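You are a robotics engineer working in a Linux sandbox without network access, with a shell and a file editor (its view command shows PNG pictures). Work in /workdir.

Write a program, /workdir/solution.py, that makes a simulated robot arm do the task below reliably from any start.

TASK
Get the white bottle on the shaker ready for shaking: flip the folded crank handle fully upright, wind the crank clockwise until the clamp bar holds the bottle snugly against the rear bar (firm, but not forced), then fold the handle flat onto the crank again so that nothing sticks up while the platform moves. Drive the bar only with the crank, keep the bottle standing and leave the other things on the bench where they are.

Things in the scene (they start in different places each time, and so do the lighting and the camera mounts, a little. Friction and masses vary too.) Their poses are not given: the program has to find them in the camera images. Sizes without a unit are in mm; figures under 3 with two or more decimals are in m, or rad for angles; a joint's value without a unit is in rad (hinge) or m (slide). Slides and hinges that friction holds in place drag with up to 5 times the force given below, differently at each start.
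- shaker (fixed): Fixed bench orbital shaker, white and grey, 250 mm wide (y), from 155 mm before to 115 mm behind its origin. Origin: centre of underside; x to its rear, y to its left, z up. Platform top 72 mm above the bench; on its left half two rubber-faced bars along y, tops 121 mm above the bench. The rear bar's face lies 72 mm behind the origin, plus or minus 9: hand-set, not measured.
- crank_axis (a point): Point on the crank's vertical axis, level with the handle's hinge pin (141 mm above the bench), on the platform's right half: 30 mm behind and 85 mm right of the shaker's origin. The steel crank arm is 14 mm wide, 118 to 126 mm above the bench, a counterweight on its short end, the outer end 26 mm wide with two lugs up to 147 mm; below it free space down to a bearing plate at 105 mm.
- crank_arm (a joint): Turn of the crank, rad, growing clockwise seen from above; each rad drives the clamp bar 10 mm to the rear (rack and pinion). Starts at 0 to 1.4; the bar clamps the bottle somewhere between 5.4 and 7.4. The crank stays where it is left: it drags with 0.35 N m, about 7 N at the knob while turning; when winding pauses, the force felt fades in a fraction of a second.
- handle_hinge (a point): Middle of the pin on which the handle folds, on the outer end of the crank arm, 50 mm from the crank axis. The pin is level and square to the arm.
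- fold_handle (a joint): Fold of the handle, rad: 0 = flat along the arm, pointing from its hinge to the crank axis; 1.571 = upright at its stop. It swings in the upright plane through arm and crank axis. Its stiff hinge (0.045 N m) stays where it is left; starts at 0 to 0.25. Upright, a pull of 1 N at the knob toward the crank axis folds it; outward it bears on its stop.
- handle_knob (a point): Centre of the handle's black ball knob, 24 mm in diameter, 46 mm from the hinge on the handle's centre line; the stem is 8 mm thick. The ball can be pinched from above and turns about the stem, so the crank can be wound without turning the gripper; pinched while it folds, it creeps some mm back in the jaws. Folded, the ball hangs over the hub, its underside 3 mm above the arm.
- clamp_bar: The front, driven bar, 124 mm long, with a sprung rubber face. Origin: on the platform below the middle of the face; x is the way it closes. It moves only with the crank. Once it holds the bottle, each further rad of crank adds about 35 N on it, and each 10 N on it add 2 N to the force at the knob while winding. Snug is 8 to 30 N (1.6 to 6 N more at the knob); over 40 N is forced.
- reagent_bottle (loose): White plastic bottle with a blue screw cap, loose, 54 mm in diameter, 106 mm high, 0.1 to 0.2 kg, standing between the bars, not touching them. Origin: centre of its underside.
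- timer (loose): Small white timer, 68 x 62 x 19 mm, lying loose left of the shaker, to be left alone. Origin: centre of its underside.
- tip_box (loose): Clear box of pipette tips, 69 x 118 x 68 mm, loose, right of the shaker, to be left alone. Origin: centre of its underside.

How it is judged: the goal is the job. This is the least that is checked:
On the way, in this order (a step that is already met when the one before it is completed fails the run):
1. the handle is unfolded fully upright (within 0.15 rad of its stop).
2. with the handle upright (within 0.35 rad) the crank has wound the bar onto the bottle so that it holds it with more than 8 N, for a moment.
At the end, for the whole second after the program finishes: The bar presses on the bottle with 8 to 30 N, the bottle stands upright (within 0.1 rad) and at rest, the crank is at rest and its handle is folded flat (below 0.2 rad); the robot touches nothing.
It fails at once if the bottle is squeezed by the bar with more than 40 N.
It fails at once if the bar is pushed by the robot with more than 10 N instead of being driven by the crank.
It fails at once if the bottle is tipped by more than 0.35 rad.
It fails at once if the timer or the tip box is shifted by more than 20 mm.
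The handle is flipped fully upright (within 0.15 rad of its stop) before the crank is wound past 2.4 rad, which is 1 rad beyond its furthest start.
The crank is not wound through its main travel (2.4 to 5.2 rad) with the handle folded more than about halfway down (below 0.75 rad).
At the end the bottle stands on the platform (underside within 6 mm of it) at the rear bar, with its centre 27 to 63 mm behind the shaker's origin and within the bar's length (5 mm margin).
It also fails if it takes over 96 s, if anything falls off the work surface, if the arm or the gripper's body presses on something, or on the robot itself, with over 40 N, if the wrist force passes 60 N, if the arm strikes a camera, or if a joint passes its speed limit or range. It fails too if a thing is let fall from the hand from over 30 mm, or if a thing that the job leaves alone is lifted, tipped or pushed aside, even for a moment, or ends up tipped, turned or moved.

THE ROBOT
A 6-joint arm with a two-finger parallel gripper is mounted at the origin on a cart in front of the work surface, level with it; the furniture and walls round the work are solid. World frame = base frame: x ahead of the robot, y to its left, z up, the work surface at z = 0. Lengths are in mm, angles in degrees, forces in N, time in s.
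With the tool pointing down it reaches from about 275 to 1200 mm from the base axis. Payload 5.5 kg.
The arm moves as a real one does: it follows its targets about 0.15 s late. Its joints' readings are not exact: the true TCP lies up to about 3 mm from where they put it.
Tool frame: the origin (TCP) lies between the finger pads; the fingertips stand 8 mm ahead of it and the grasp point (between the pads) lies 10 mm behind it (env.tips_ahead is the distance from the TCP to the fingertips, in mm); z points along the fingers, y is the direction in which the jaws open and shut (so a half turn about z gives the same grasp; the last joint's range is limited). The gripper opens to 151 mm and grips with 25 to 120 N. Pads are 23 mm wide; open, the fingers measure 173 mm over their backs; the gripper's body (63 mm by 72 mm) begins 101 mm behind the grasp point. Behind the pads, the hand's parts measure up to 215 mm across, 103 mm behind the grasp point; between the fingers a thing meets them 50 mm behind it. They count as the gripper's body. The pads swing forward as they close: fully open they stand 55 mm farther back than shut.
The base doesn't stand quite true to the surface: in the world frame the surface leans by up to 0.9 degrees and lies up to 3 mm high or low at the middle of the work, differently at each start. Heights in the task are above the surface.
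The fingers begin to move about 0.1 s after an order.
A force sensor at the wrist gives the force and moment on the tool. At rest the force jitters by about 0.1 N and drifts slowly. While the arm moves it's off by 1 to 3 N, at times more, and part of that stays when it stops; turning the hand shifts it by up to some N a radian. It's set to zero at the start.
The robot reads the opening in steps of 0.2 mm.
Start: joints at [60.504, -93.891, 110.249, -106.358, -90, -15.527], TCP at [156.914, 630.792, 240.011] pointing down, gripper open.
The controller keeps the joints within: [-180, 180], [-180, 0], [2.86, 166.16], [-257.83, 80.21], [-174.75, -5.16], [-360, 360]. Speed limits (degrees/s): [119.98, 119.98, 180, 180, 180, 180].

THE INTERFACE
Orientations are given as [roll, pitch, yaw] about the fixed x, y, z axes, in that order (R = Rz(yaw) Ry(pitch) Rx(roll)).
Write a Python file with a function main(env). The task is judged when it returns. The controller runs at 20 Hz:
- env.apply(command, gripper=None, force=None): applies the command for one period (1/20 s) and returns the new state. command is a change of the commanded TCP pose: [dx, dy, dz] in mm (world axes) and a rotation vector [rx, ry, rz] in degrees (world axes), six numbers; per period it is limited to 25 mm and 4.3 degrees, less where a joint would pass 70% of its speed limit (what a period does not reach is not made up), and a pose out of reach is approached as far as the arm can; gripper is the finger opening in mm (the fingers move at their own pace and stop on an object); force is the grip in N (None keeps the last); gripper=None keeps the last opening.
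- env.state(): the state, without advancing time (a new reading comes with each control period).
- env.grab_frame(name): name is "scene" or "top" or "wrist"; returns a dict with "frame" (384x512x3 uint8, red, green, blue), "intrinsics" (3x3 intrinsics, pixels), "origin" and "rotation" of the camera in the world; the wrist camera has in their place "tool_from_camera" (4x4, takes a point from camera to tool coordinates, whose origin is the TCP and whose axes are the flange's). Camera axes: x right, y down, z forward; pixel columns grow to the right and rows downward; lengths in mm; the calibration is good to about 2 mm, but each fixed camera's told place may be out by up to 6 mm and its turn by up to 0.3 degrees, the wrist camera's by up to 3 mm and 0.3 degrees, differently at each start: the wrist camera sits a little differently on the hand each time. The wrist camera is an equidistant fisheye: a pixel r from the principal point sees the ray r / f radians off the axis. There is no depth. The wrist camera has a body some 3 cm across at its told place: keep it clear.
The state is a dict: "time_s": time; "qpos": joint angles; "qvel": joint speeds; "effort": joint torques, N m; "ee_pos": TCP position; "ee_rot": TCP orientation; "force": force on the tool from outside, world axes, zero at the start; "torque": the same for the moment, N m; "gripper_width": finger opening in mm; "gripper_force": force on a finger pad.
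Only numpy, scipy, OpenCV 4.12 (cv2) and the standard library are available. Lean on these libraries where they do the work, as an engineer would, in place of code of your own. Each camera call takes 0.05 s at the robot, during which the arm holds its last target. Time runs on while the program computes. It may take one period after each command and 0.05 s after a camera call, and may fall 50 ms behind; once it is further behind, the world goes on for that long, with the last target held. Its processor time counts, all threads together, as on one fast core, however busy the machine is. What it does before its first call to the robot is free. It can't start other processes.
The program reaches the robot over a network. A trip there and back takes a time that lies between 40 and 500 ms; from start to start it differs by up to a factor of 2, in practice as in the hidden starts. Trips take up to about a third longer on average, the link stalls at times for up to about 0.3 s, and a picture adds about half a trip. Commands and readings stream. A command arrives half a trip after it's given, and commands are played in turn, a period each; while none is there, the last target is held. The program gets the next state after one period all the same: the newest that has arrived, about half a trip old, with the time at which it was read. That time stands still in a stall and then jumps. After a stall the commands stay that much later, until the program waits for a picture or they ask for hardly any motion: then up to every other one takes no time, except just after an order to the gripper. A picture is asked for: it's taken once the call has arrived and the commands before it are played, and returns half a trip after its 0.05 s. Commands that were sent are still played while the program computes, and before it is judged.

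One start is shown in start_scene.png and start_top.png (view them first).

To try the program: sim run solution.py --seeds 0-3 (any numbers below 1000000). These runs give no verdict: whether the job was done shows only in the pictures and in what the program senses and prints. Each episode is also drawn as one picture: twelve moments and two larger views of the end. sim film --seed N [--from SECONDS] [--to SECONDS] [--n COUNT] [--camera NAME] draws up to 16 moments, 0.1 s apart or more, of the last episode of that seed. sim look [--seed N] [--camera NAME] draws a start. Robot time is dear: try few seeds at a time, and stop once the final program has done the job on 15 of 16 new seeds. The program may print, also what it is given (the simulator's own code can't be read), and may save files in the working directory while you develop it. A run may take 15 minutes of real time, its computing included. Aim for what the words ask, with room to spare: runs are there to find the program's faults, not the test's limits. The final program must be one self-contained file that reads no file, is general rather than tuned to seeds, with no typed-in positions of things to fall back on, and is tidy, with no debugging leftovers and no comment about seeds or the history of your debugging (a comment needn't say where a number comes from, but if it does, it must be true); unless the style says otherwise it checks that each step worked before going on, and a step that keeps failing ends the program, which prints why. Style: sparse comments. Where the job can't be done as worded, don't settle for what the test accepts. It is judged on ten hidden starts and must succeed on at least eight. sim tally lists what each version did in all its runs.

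View /workdir/start_scene.png

View /workdir/start_top.png

```bash
cd /workdir; ls -la; sim --help; sim run --help; sim look --help; sim film --help; nproc; python3 -c "import cv2,scipy,sys;print(cv2.__version__,scipy.__version__,sys.version)"
```

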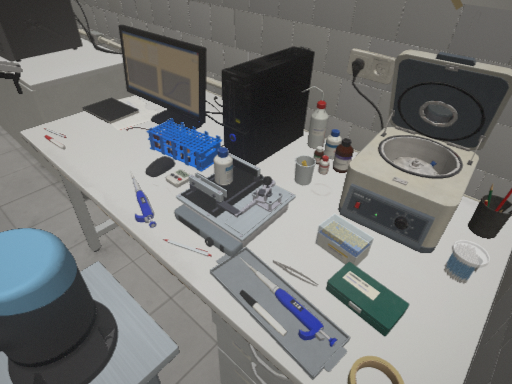

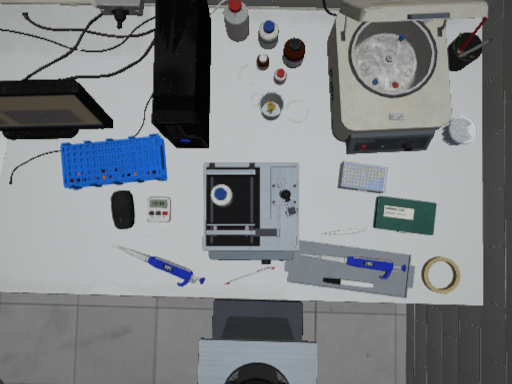

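```text
total 540
drwxr-xr-x  3 agent agent   4096 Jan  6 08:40 .
drwxr-xr-x 23 root  root    4096 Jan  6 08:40 ..
drwxr-xr-x  2 agent agent   4096 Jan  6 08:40 pics
-rw-r--r--  1 agent agent 299537 Jan  1  1970 start_scene.png
-rw-r--r--  1 agent agent 234105 Jan  1  1970 start_top.png
usage: sim [-h] {run,look,film,tally} ...

positional arguments:
  {run,look,film,tally}

options:
  -h, --help            show this help message and exit
usage: sim run [-h] [--seeds SEEDS] [--film] program

positional arguments:
  program

options:
  -h, --help     show this help message and exit
  --seeds SEEDS
  --film
usage: sim look [-h] [--seed SEED] [--camera CAMERA]

options:
  -h, --help       show this help message and exit
  --seed SEED
  --camera CAMERA
usage: sim film [-h] [--seed SEED] [--from START] [--to STOP] [--n N]
                [--camera CAMERA]

options:
  -h, --help       show this help message and exit
  --seed SEED
  --from START
  --to STOP
  --n N
  --camera CAMERA
4
4.12.0 1.16.1 3.13.15 (main, Aug  5 2026, 12:25:43) [GCC 15.3.0]
```

```bash
cd /workdir; mkdir -p d; cat > p0.py <<'E'
import numpy as np, cv2, pickle, time
def main(env):
    s=env.state(); print(s, env.tips_ahead, [a for a in dir(env) if a[0]!='_'])
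    out={}
    for n in ('top','scene','wrist'):
        f=env.grab_frame(n); out[n]=f
        print(n,{k:v for k,v in f.items() if k!='frame'}, env.state()['time_s'])
    pickle.dump(out,open('d/p0_%d.pkl'%int(time.time()*1000),'wb'))
E
sim run p0.py --seeds 0; ls d pics; for i in 1 2 3 4 5 6; do sim look --seed $i --camera top; done; sim look --seed 1 --camera wrist; sim tally
```

```text
seed 0: ran (1.77 s, 0.07 s of it while the program computed)
  peaks (forces smoothed over 0.04 s; joint_speed as a share of its limit): {'wrist_N': 0.06, 'joint_speed': 0.0}
  printed:
    {'time_s': 0.0, 'qpos': array([  60.50407867,  -93.89072711,  110.24904229, -106.35806099,
            -90.00026687,  -15.52784409]), 'qvel': array([ 0.03178952, -0.03019065, -0.0803007 ,  0.01526159, -0.06205467,
            0.01286085]), 'effort': array([ 5.72524346e-02, -4.12274165e+01, -4.70587431e+01, -4.49237812e+00,
           -2.79740963e-02,  2.70291770e-03]), 'ee_pos': array([156.9143984 , 630.78642777, 240.00626297]), 'ee_rot': array([1.79999811e+02, 3.16353759e-04, 7.60319228e+01]), 'force': array([0., 0., 0.]), 'torque': array([-7.24102347e-05, -1.01883514e-03,  6.16303969e-04]), 'gripper_force': 0.0, 'gripper_width': 150.91100000000003} 8.0 ['Unreachable', 'apply', 'grab_frame', 'state', 'tips_ahead']
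    top {'intrinsics': array([[515.04698805,   0.        , 254.68756304],
           [  0.        , 515.04698805, 194.89437395],
           [  0.        ,   0.        ,   1.        ]]), 'origin': array([ 452.71987101,   14.85890273, 1422.01019238]), 'rotation': array([-176.40630704,    0.38855368,  -89.84616497])} 0.1667
    scene {'intrinsics': array([[331.65401984,   0.        , 251.22442868],
           [  0.        , 331.65401984, 186.66720404],
           [  0.        ,   0.        ,   1.        ]]), 'origin': array([ -18.22816685, -489.3503583 ,  646.49234567]), 'rotation': array([-127.02519417,    1.92312711,  -48.9804494 ])} 0.2667
    wrist {'intrinsics': array([[297.31863964,   0.        , 250.59310038],
           [  0.        , 297.31863964, 195.25535089],
           [  0.        ,   0.        ,   1.        ]]), 'tool_from_camera': array([[ 4.49153682e-04, -9.39874767e-01, -3.41518991e-01,
             9.33703658e+01],
           [ 9.99998943e-01,  8.94536894e-04, -1.14664033e-03,
            -1.28196281e+01],
           [ 1.38319965e-03, -3.41518115e-01,  9.39874174e-01,
            -2.15066996e+02],
           [ 0.00000000e+00,  0.00000000e+00,  0.00000000e+00,
             1.00000000e+00]])} 0.4417
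1 run
d:
p0_1799225097929.pkl

pics:
picture: /workdir/pics/look_1.png
picture: /workdir/pics/look_2.png
picture: /workdir/pics/look_3.png
picture: /workdir/pics/look_4.png
picture: /workdir/pics/look_5.png
picture: /workdir/pics/look_6.png
picture: /workdir/pics/look_7.png
version 1, p0.py: 1 runs, on seeds 0; peak wrist force 0 N, highest fall 0 mm, largest shift of a thing to be left alone 0 mm
The program as it stands hasn't run.
```

```bash
cd /workdir; python3 -c "
import cv2,numpy as np
ims=[cv2.imread('pics/look_%d.png'%i) for i in range(1,8)]
print([i.shape for i in ims])
cv2.imwrite('d/m.png',np.vstack([np.hstack(ims[:3]),np.hstack(ims[3:6])]))
a=cv2.imread('start_top.png')[140:290,180:330]; b=cv2.imread('start_scene.png')[130:280,160:310]
cv2.imwrite('d/z.png',cv2.resize(np.hstack([a,b]),None,fx=5,fy=5,interpolation=cv2.INTER_CUBIC))
"
```

View /workdir/d/m.png

View /workdir/d/z.png

View /workdir/pics/look_7.png

```text
[(384, 512, 3), (384, 512, 3), (384, 512, 3), (384, 512, 3), (384, 512, 3), (384, 512, 3), (384, 512, 3)]
```

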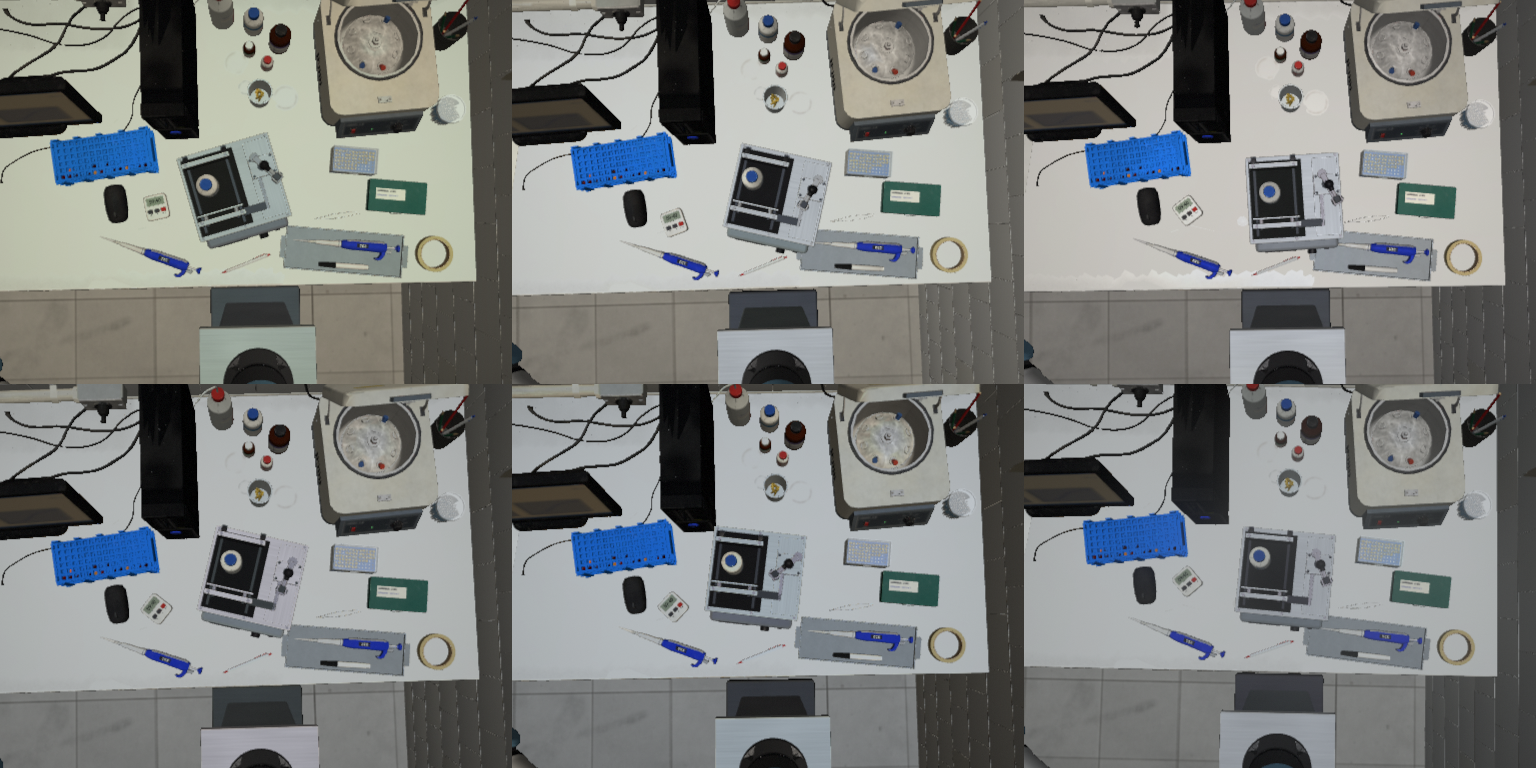

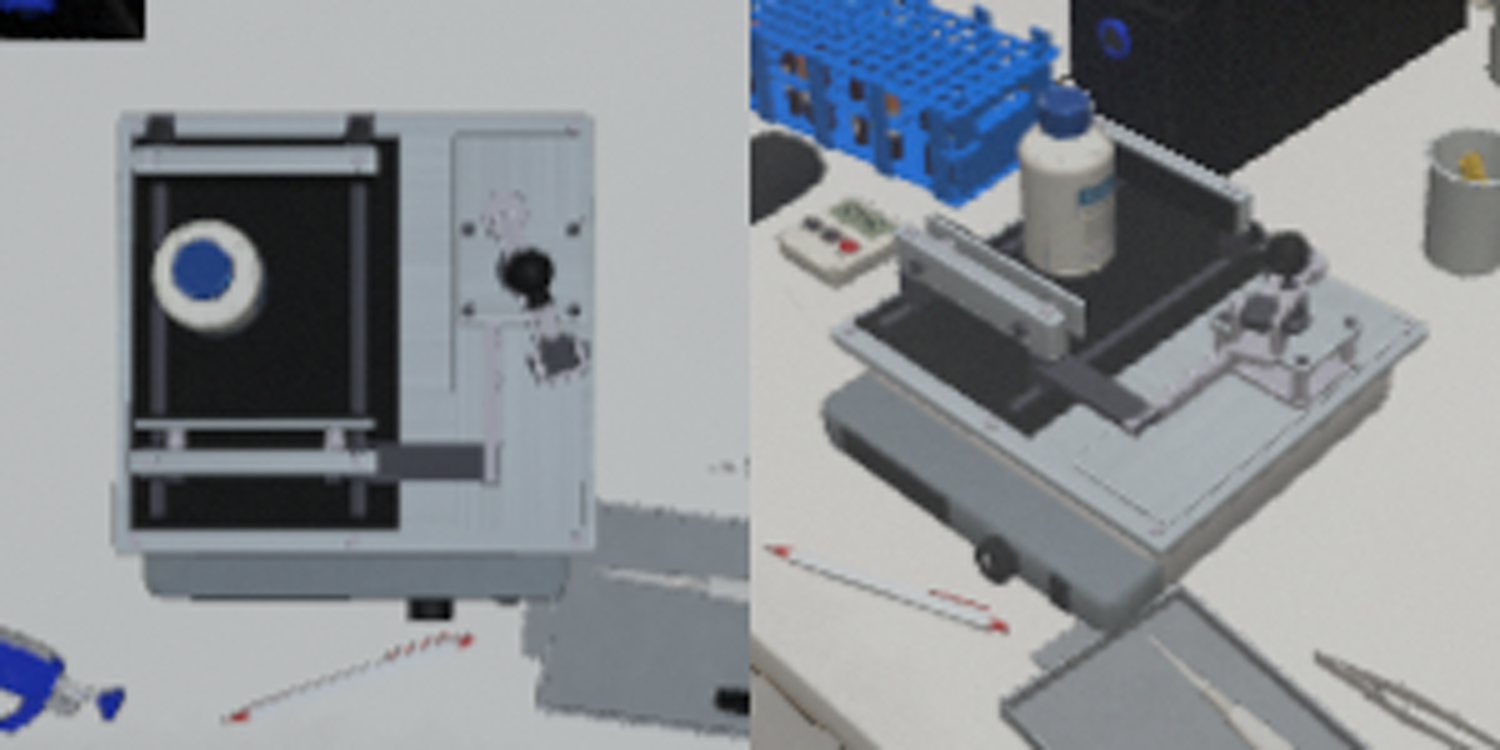

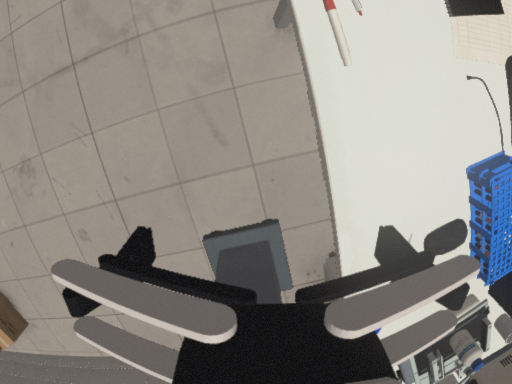

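```bash
cd /workdir; cat > t0.py <<'E'
import pickle,glob,cv2,numpy as np
from scipy.spatial.transform import Rotation as Ro
f=pickle.load(open(glob.glob('d/p0*')[0],'rb'))['top']
R=Ro.from_euler('xyz',f['rotation'],degrees=True).as_matrix()
s=.4
v,u=np.mgrid[0:900,0:900]
P=np.stack([680-v*s,200-u*s,72+0*u],-1)
c=(P-f['origin'])@R
p=c@f['intrinsics'].T
im=cv2.remap(f['frame'],(p[...,0]/p[...,2]).astype('f'),(p[...,1]/p[...,2]).astype('f'),cv2.INTER_CUBIC)
cv2.imwrite('d/z.png',im[...,::-1])
E
python3 t0.py
```

View /workdir/d/z.png

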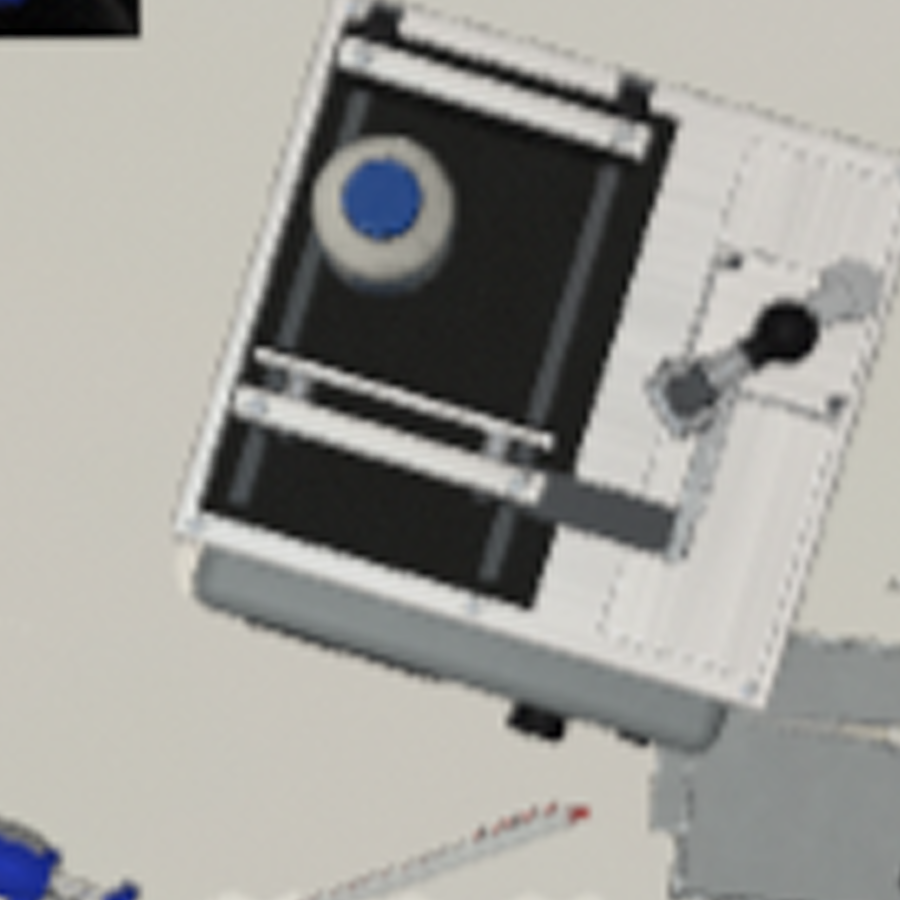

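```bash
cd /workdir; cat > base.py <<'E'
import numpy as np, cv2, pickle, time
from scipy.spatial.transform import Rotation as Ro
def rot(rpy): return Ro.from_euler('xyz',rpy,degrees=True)
def down(yaw): return Ro.from_euler('xyz',[np.pi,0,yaw])
def unit(a): return np.array([np.cos(a),np.sin(a),0.])
def find_shaker(f):
    R=rot(f['rotation']).as_matrix(); s=2.5
    g=cv2.cvtColor(f['frame'],cv2.COLOR_RGB2GRAY).astype('f')
    X,Y=np.meshgrid(np.arange(-125,125,s),np.arange(-135,135,s),indexing='ij')
    T=np.ones(X.shape,'f'); T[(abs(X)<102)&(Y>-22)&(Y<118)]=0
    T[(Y>-10)&(Y<114)&((abs(X-82)<7)|(abs(X+62)<14))]=.5
    T[np.hypot(X-30,Y+85)<12]=0
    best=(-1,)
    u,v=np.meshgrid(np.arange(-320,320,s),np.arange(-400,400,s),indexing='ij')
    for yaw in np.radians(np.arange(-40,41,2)):
        P=np.array([550,0,72])+u[...,None]*unit(yaw)+v[...,None]*unit(yaw+np.pi/2)
        p=(P-f['origin'])@R@f['intrinsics'].T
        im=cv2.remap(g,(p[...,0]/p[...,2]).astype('f'),(p[...,1]/p[...,2]).astype('f'),cv2.INTER_LINEAR)
        _,m,_,(j,i)=cv2.minMaxLoc(cv2.matchTemplate(im,T,cv2.TM_CCOEFF_NORMED))
        if m>best[0]: best=(m,P[i+50,j+54],yaw)
    return best
class Arm:
    def __init__(s,env):
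        s.env=env; s.st=env.state(); s.p=np.array(s.st['ee_pos']); s.r=rot(s.st['ee_rot']); s.log=[]
    def step(s,p,r=None,**k):
        r=s.r if r is None else r
        s.st=s.env.apply(np.r_[p-s.p,(r*s.r.inv()).as_rotvec(degrees=True)],**k); s.p=np.array(p,float); s.r=r
        s.log.append((s.p,s.st))
    def move(s,p,r=None,v=250,w=50,**k):
        r=s.r if r is None else r
        p0,r0=s.p,s.r; rv=(r*r0.inv()).as_rotvec()
        n=int(max(np.linalg.norm(p-p0)/v,np.degrees(np.linalg.norm(rv))/w,.2)*20*1.57)+1
        for i in range(1,n+1):
            a=(1-np.cos(np.pi*i/n))/2
            s.step(p0+a*(p-p0),Ro.from_rotvec(a*rv)*r0,**k)
    def wait(s,t,**k):
        for i in range(int(t*20)): s.step(s.p,**k)
    def look(s):
        s.wait(.4); f=s.env.grab_frame('wrist'); s.wait(.1); f['st']=s.st; f['cmd']=s.p; return f
E
cat base.py > p1.py; cat >> p1.py <<'E'
def main(env):
    top=env.grab_frame('top'); m,o,yaw=find_shaker(top); print(m,o,np.degrees(yaw))
    a=Arm(env); c=o+30*unit(yaw)-85*unit(yaw+np.pi/2); c[2]=0
    a.move(a.p+[0,0,80],gripper=60)
    out=[]
    a.move(c+[0,0,300],down(yaw),v=400,w=70); out.append(a.look())
    a.move(c+[0,0,220]-60*unit(yaw)); out.append(a.look())
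    a.move(c+[0,0,220]); out.append(a.look())
    a.move(c+[0,0,220],down(yaw+np.pi/2),w=80); out.append(a.look())
    a.move(c+[0,0,220],down(yaw+np.pi-.01),w=80); out.append(a.look())
    a.move(c+[0,0,220]+60*unit(yaw)); out.append(a.look())
    for f in out: print(f['st']['time_s'],f['st']['ee_pos']-f['cmd'],f['st']['qpos'].round(),f['st']['force'].round(1),f['st']['gripper_width'])
    pickle.dump((top,o,yaw,out),open('d/p1_%d.pkl'%int(time.time()*1000),'wb'))
E
sim run p1.py --seeds 0-1; python3 -c "
import pickle,glob,cv2,numpy as np
o=pickle.load(open(sorted(glob.glob('d/p1*'))[0],'rb'))[3]
ims=[f['frame'][...,::-1] for f in o]
cv2.imwrite('d/m.png',np.vstack([np.hstack(ims[:3]),np.hstack(ims[3:6])]))"
```

View /workdir/d/m.png

```text
seed 0: ran (14.37 s, 0.16 s of it while the program computed)
  peaks (forces smoothed over 0.04 s; joint_speed as a share of its limit): {'wrist_N': 1.88, 'joint_speed': 0.45}
  printed:
    0.8115429282188416 [543.1090661 -24.0315424  72.       ] -16.0
    4.775 [ 0.00160512  0.00038092 -0.00061801] [ -30. -104.  113.  -98.  -90.  -14.] [ 0.1 -0.6 -0. ] 59.998000000000005
    6.0583 [0.00889105 0.00389572 0.00790057] [ -32. -109.  124. -105.  -90.  -16.] [ 0.5 -0.5  0.1] 59.998000000000005
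    7.0833 [-1.16363449e-02 -5.51563880e-05 -1.36297743e-03] [ -30. -103.  120. -107.  -90.  -14.] [ 0.3 -0.3 -0.3] 59.998000000000005
    9.45 [ 0.00385716 -0.00394184  0.00154861] [ -30. -103.  120. -107.  -90. -104.] [-0.2  0.  -0.1] 59.998000000000005
    11.975 [ 0.00595137  0.00028236 -0.00323818] [ -30. -103.  120. -107.  -90. -193.] [-0.5 -0.5 -0.1] 59.998000000000005
    13.0083 [-0.00493416  0.00259447 -0.00253501] [ -28.  -96.  115. -108.  -90. -192.] [-0.4 -0.3  0.1] 59.998000000000005
seed 1: ran (14.17 s, 0.23 s of it while the program computed)
  peaks (forces smoothed over 0.04 s; joint_speed as a share of its limit): {'wrist_N': 1.87, 'joint_speed': 0.43}
  printed:
    0.8117782473564148 [530.36951102  59.38976261  72.        ] 16.0
    4.5667 [-0.00120851  0.00201008 -0.00960035] [ -19. -102.  111.  -99.  -90.  -35.] [-0.4  0.3 -0.2] 59.998000000000005
    5.8667 [0.00548578 0.00059242 0.00135957] [ -23. -106.  122. -106.  -90.  -39.] [0.1 0.2 0.3] 59.998000000000005
    6.9 [-0.00606125 -0.00346552 -0.01144235] [ -19. -100.  118. -108.  -90.  -35.] [-0.3  0.1  0. ] 59.998000000000005
    9.3417 [ 0.00089483 -0.00015942 -0.00189777] [ -19. -100.  118. -108.  -90. -125.] [-0.1  0.1  0. ] 59.998000000000005
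    11.7833 [ 0.00538959 -0.00355318  0.00302755] [ -19. -100.  118. -108.  -90. -214.] [ 0.1  0.3 -0.1] 59.998000000000005
    12.8083 [-0.01100029 -0.00164305 -0.0084527 ] [ -16.  -94.  113. -108.  -90. -211.] [-0.2  0.9  0.3] 59.998000000000005
seed 0 drawn, picture: /workdir/pics/film_3_0.png
seed 1 drawn, picture: /workdir/pics/film_3_1.png
2 run
```

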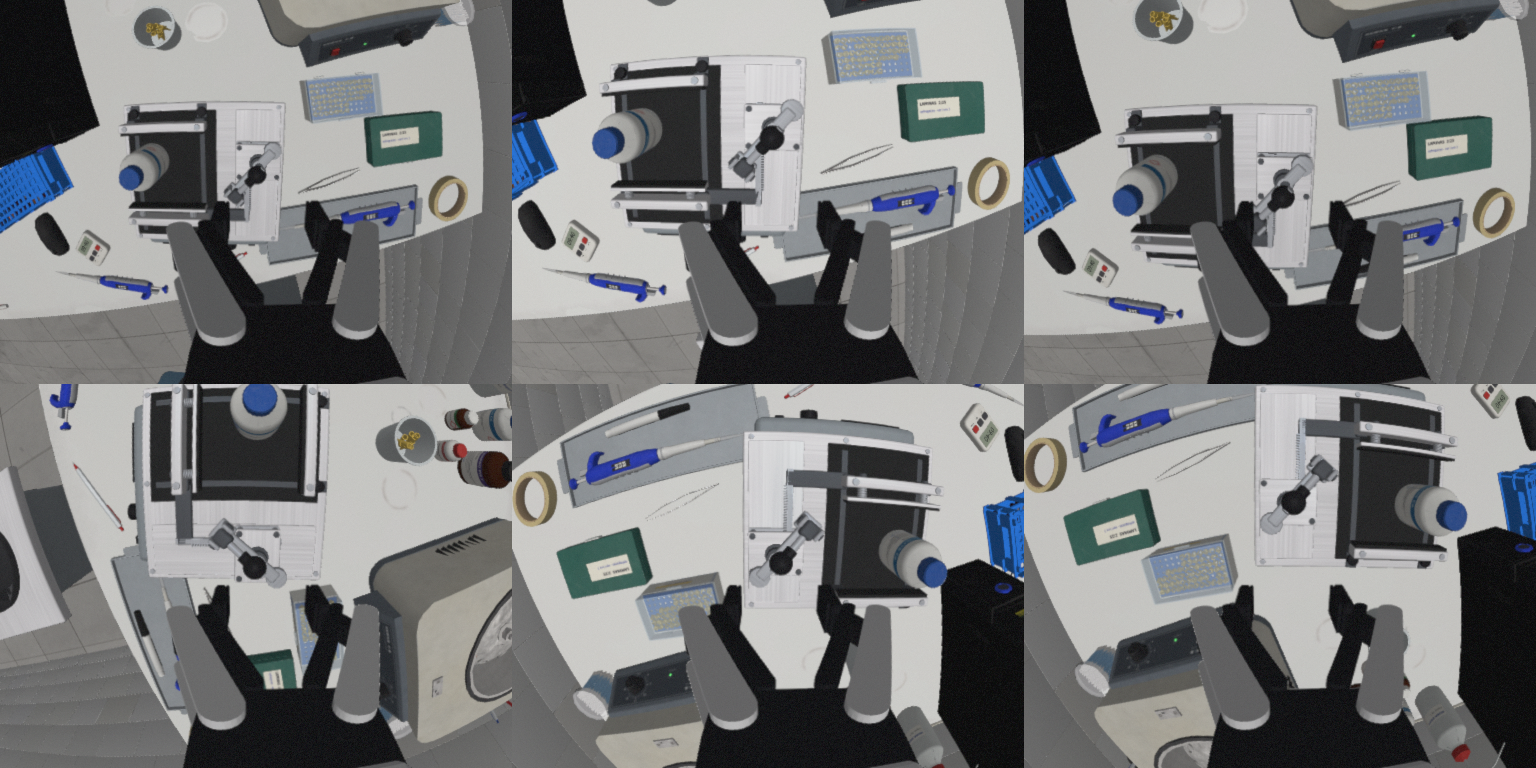

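```bash
cd /workdir; cat >> base.py <<'E'
def campose(f):
    R=rot(f['st']['ee_rot']).as_matrix(); T=f['tool_from_camera']
    return R@T[:3,:3], R@T[:3,3]+f['st']['ee_pos']
def proj(f,P):
    R,o=campose(f); c=(P-o)@R; r=np.hypot(c[...,0],c[...,1]); K=f['intrinsics']
    return c[...,:2]*(np.arctan2(r,c[...,2])/r*K[0,0])[...,None]+K[:2,2]
def rect(f,o,yaw,z,xs,ys):
    u,v=np.meshgrid(xs,ys,indexing='ij')
    P=np.r_[o[:2],z]+u[...,None]*unit(yaw)+v[...,None]*unit(yaw+np.pi/2)
    return cv2.remap(f['frame'],proj(f,P).astype('f'),None,cv2.INTER_CUBIC)
E
cat > t1.py <<'E'
from base import *
import glob
rows=[];r2=[]
for fn in sorted(glob.glob('d/p1*')):
    top,o,yaw,out=pickle.load(open(fn,'rb'))
    rows.append(np.hstack([rect(out[i],o,yaw,141,np.arange(90,-50,-.33),np.arange(-20,-150,-.33)) for i in (1,3,4,5)]))
    r2.append(np.hstack([rect(out[i],o,yaw,121,np.arange(120,-120,-.5),np.arange(140,-50,-.5)) for i in (1,3,4,5)]))
cv2.imwrite('d/m.png',np.vstack(rows)[...,::-1]);cv2.imwrite('d/z.png',np.vstack(r2)[...,::-1])
E
python3 t1.py
```

View /workdir/d/m.png

View /workdir/d/z.png

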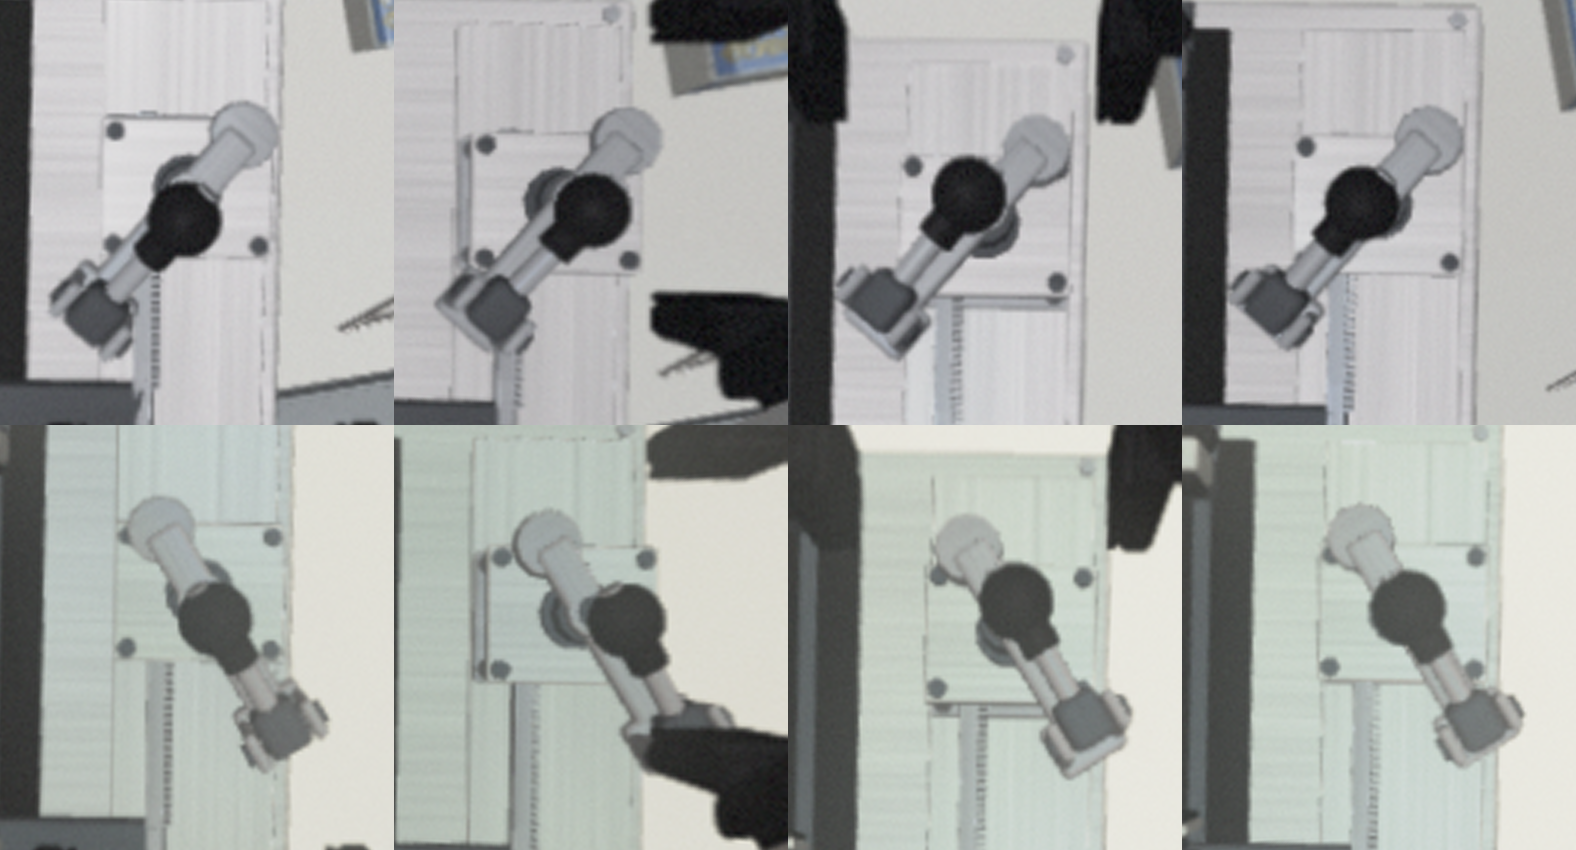

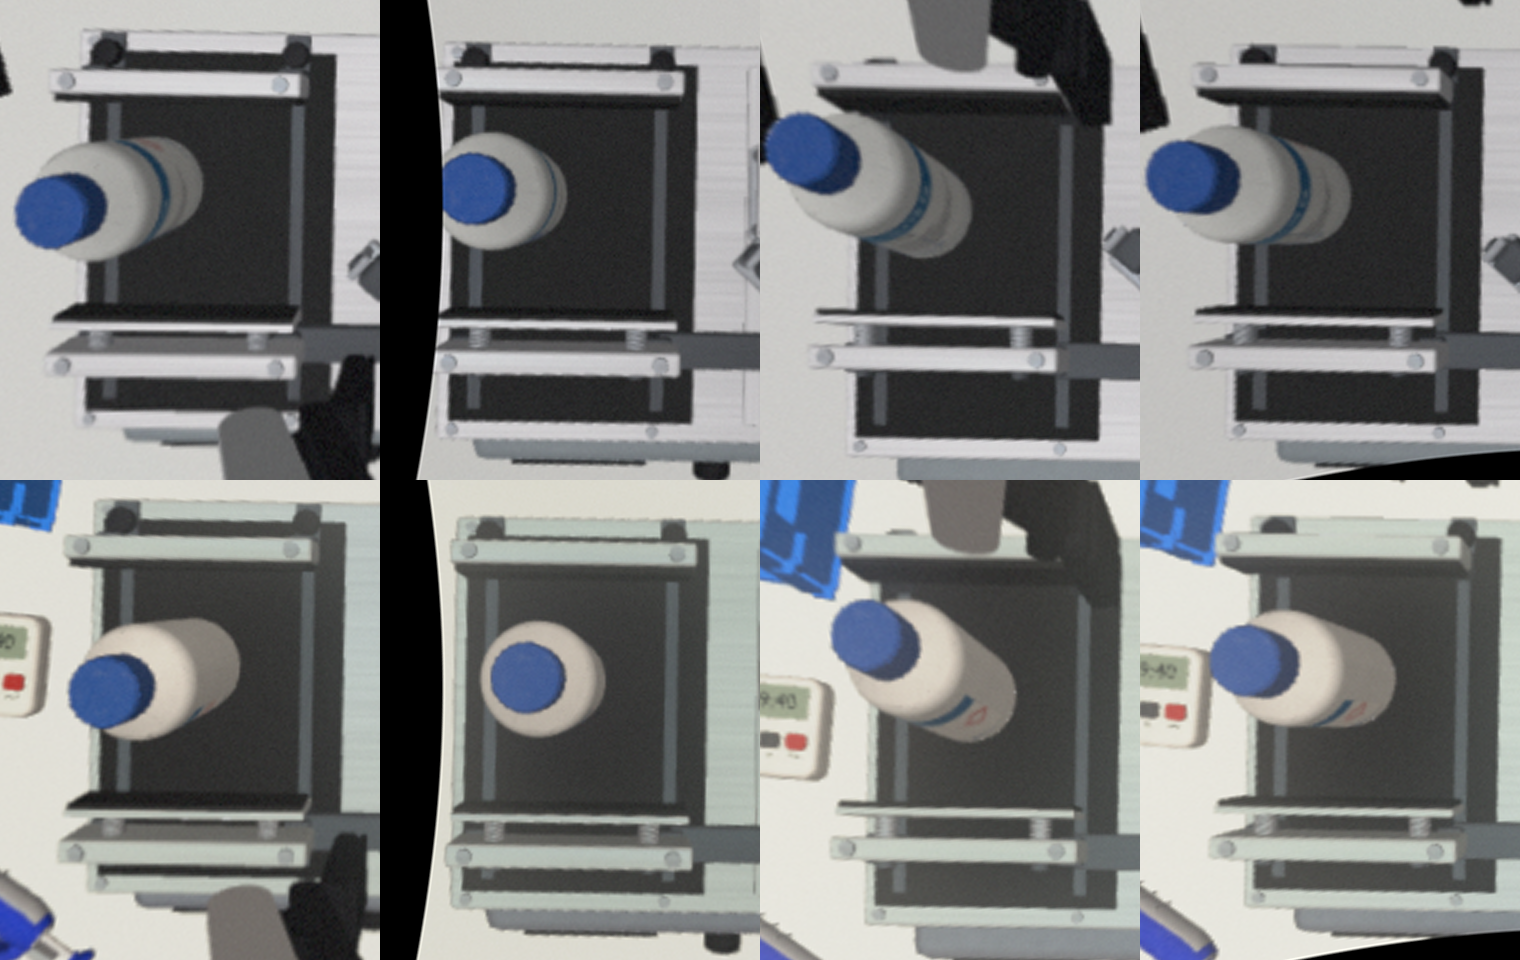

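```bash
cd /workdir; cat > vis.py <<'E'
import cv2
import numpy as np
from scipy.ndimage import gaussian_filter1d
from scipy.optimize import least_squares
from scipy.spatial.transform import Rotation as Rot
UP = np.array([0.0, 0.0, 1.0])
class Failure(Exception): pass
def unit(a): return np.array([np.cos(a),np.sin(a),0.])
class View:
    def __init__(self, shot, state):
        self.grey = cv2.cvtColor(shot["frame"], cv2.COLOR_RGB2GRAY).astype(np.float32)
        self.K = shot["intrinsics"]
        self.told = shot["tool_from_camera"]
        self.tool_rot = Rot.from_euler("xyz", state["ee_rot"], degrees=True).as_matrix()
        self.tool_pos = np.array(state["ee_pos"])
        self.correct(np.zeros(6))
    def correct(self, mount):
        self.R = self.tool_rot @ Rot.from_rotvec(mount[3:]).as_matrix() @ self.told[:3, :3]
        self.origin = self.tool_pos + self.tool_rot @ (self.told[:3, 3] + mount[:3])
    def project(self, points):
        c = (points - self.origin) @ self.R
        r = np.hypot(c[..., 0], c[..., 1]) + 1e-9
        return c[..., :2] * (np.arctan2(r, c[..., 2]) / r)[..., None] * self.K[[0, 1], [0, 1]] + self.K[:2, 2]
    def sample(self, centre, eu, ev, u, v):
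        points = centre + u[..., None] * eu + v[..., None] * ev
        return cv2.remap(self.grey, self.project(points).astype(np.float32), None, cv2.INTER_CUBIC)

def dark_spot(view, guess, radius, reach, eu=unit(0), ev=unit(np.pi/2)):
    step = radius / 12
    n = int(reach / step)
    t = np.arange(-17 - n, 18 + n) * step
    patch = view.sample(guess, eu, ev, *np.meshgrid(t, t, indexing="ij"))
    r = np.hypot(*np.mgrid[-17:18, -17:18])
    disc = np.clip((r - 12) / 3 + 0.5, 0, 1).astype(np.float32)
    score = cv2.matchTemplate(patch, disc, cv2.TM_CCOEFF_NORMED)
    _, best, _, (j, i) = cv2.minMaxLoc(score)
    return guess + step * ((i - n) * eu + (j - n) * ev), best

def see_ball(view, guess, reach):
    ray = (guess - view.origin) / np.linalg.norm(guess - view.origin)
    eu = np.cross(ray, unit(0)); eu /= np.linalg.norm(eu)
    ev = np.cross(ray, eu)
    centre, score = dark_spot(view, guess, 12, reach, eu, ev)
    a = np.linspace(0, 2 * np.pi, 72, endpoint=False)
    r = np.arange(8, 16, 0.1)
    rays = view.sample(centre, eu, ev, np.outer(np.cos(a), r), np.outer(np.sin(a), r))
    slope = gaussian_filter1d(rays, 4, axis=1, order=1)
    strong = slope.max(axis=1) > 0.5 * np.percentile(slope.max(axis=1), 75)
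    rim = (r[slope.argmax(axis=1)] * np.array([np.cos(a), np.sin(a)])).T[strong]
    fit = least_squares(lambda q: np.linalg.norm(rim - q[:2], axis=1) - q[2], [0, 0, 12], loss="cauchy", f_scale=0.25)
    print('  ball',round(score,2),fit.x.round(2),(abs(fit.fun)<.5).sum())
    return view.project(centre + fit.x[0] * eu + fit.x[1] * ev)

def triangulate(views,px,g):
    f=least_squares(lambda p:np.concatenate([v.project(p)-q for v,q in zip(views,px)]),g)
    return f.x,f.fun
E
cat > t2.py <<'E'
from vis import *
import glob,pickle
np.set_printoptions(precision=2,suppress=True)
for fn in sorted(glob.glob('d/p1*')):
    top,o,yaw,out=pickle.load(open(fn,'rb'))
    V=[View(f,f['st']) for f in out]
    ex,ey=unit(yaw),unit(yaw+np.pi/2)
    c=o+30*ex-85*ey; c[2]=146
    px=[see_ball(v,c,20) for v in V]
    def ba(q):
        for v in V: v.correct(q[3:9])
        return np.r_[np.concatenate([v.project(q[:3])-p for v,p in zip(V,px)])/.2,q[3:6]/2,q[6:9]/.003]
    f=least_squares(ba,np.r_[c,np.zeros(6)],x_scale='jac'); ba(f.x); print(f.x[:6],np.degrees(f.x[6:]),f.fun*.2)
    b=f.x[:3]
    for sx in(-1,1):
      for sy in (-1,1):
        g=b+21*sx*ex+27*sy*ey; g[2]=107
        r=[dark_spot(v,g,3.2,9) for v in V]
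        ok=[i for i in range(6) if r[i][1]>.75]
        if len(ok)>1:
            p,res=triangulate([V[i] for i in ok],[V[i].project(r[i][0]) for i in ok],g)
            print(sx,sy,np.array([x[1] for x in r]),(p-b)@np.array([ex,ey,UP]).T,p[2],abs(res).max())
    A=np.radians(np.arange(0,360,3))
    for v in V:
        s=[dark_spot(v,b+46*unit(a),8,2) for a in A]; i=np.argmax([x[1] for x in s]); h=s[i][0]-b
        print('hinge',s[i][1],np.degrees(np.arctan2(h[1],h[0])-yaw)%360,np.linalg.norm(h))
    import matplotlib; 
    for i in (1,3,4,5):
        v=V[i]; xs=np.arange(-80,110,.1); u,w=np.meshgrid(xs,np.arange(20,32,1.),indexing='ij')
        pr=v.sample(np.r_[o[:2],121],ex,ey,u,w).mean(1); d=gaussian_filter1d(pr,4,order=1)*10
        from scipy.signal import find_peaks
        k,_=find_peaks(abs(d),height=12); print('cam x',round((v.origin-o)@ex),[(round(float(xs[j]),1),int(d[j])) for j in k])
E
python3 t2.py
```

```text
  ball 0.83 [ 1.05 -0.26 12.  ] 37
  ball 0.81 [ 0.57 -0.34 12.06] 45
  ball 0.82 [ 0.66  0.48 11.92] 41
  ball 0.78 [ 0.27 -0.11 12.02] 58
  ball 0.77 [ 0.36 -1.   12.1 ] 58
  ball 0.82 [-0.36 -0.2  12.02] 39
[ 540.94 -106.73  154.49    1.08   -1.29    0.  ] [-0.24 -0.06 -0.25] [ 0.35  0.1  -0.27 -0.02  0.01  0.02  0.09 -0.09 -0.04  0.04 -0.05 -0.04
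  0.11 -0.13  0.   -0.28 -0.07 -0.29]
-1 -1 [0.92 0.94 0.92 0.93 0.93 0.95] [-17.29 -29.5  -48.77] 105.72895488212959 0.19160452227265523
-1 1 [0.84 0.87 0.84 0.84 0.55 0.55] [-16.91  24.17 -47.68] 106.81662194946949 0.2148744487784029
1 1 [0.9  0.93 0.92 0.93 0.93 0.93] [ 25.16  23.87 -48.09] 106.40130203627366 0.3413278125618149
hinge 0.5886654853820801 28.54092218300337 44.045667680998804
hinge 0.5604727268218994 138.22070739264237 43.23738004383796
hinge 0.5543869733810425 25.961544072346193 45.452231164760846
hinge 0.6768014430999756 138.22070739264237 43.23738004383796
hinge 0.6567971706390381 141.41327195250085 43.208661013889255
hinge 0.6188764572143555 138.22070739264237 43.23738004383796
Traceback (most recent call last):
  File "/workdir/t2.py", line 27, in <module>
    import matplotlib;
    ^^^^^^^^^^^^^^^^^
ModuleNotFoundError: No module named 'matplotlib'
```

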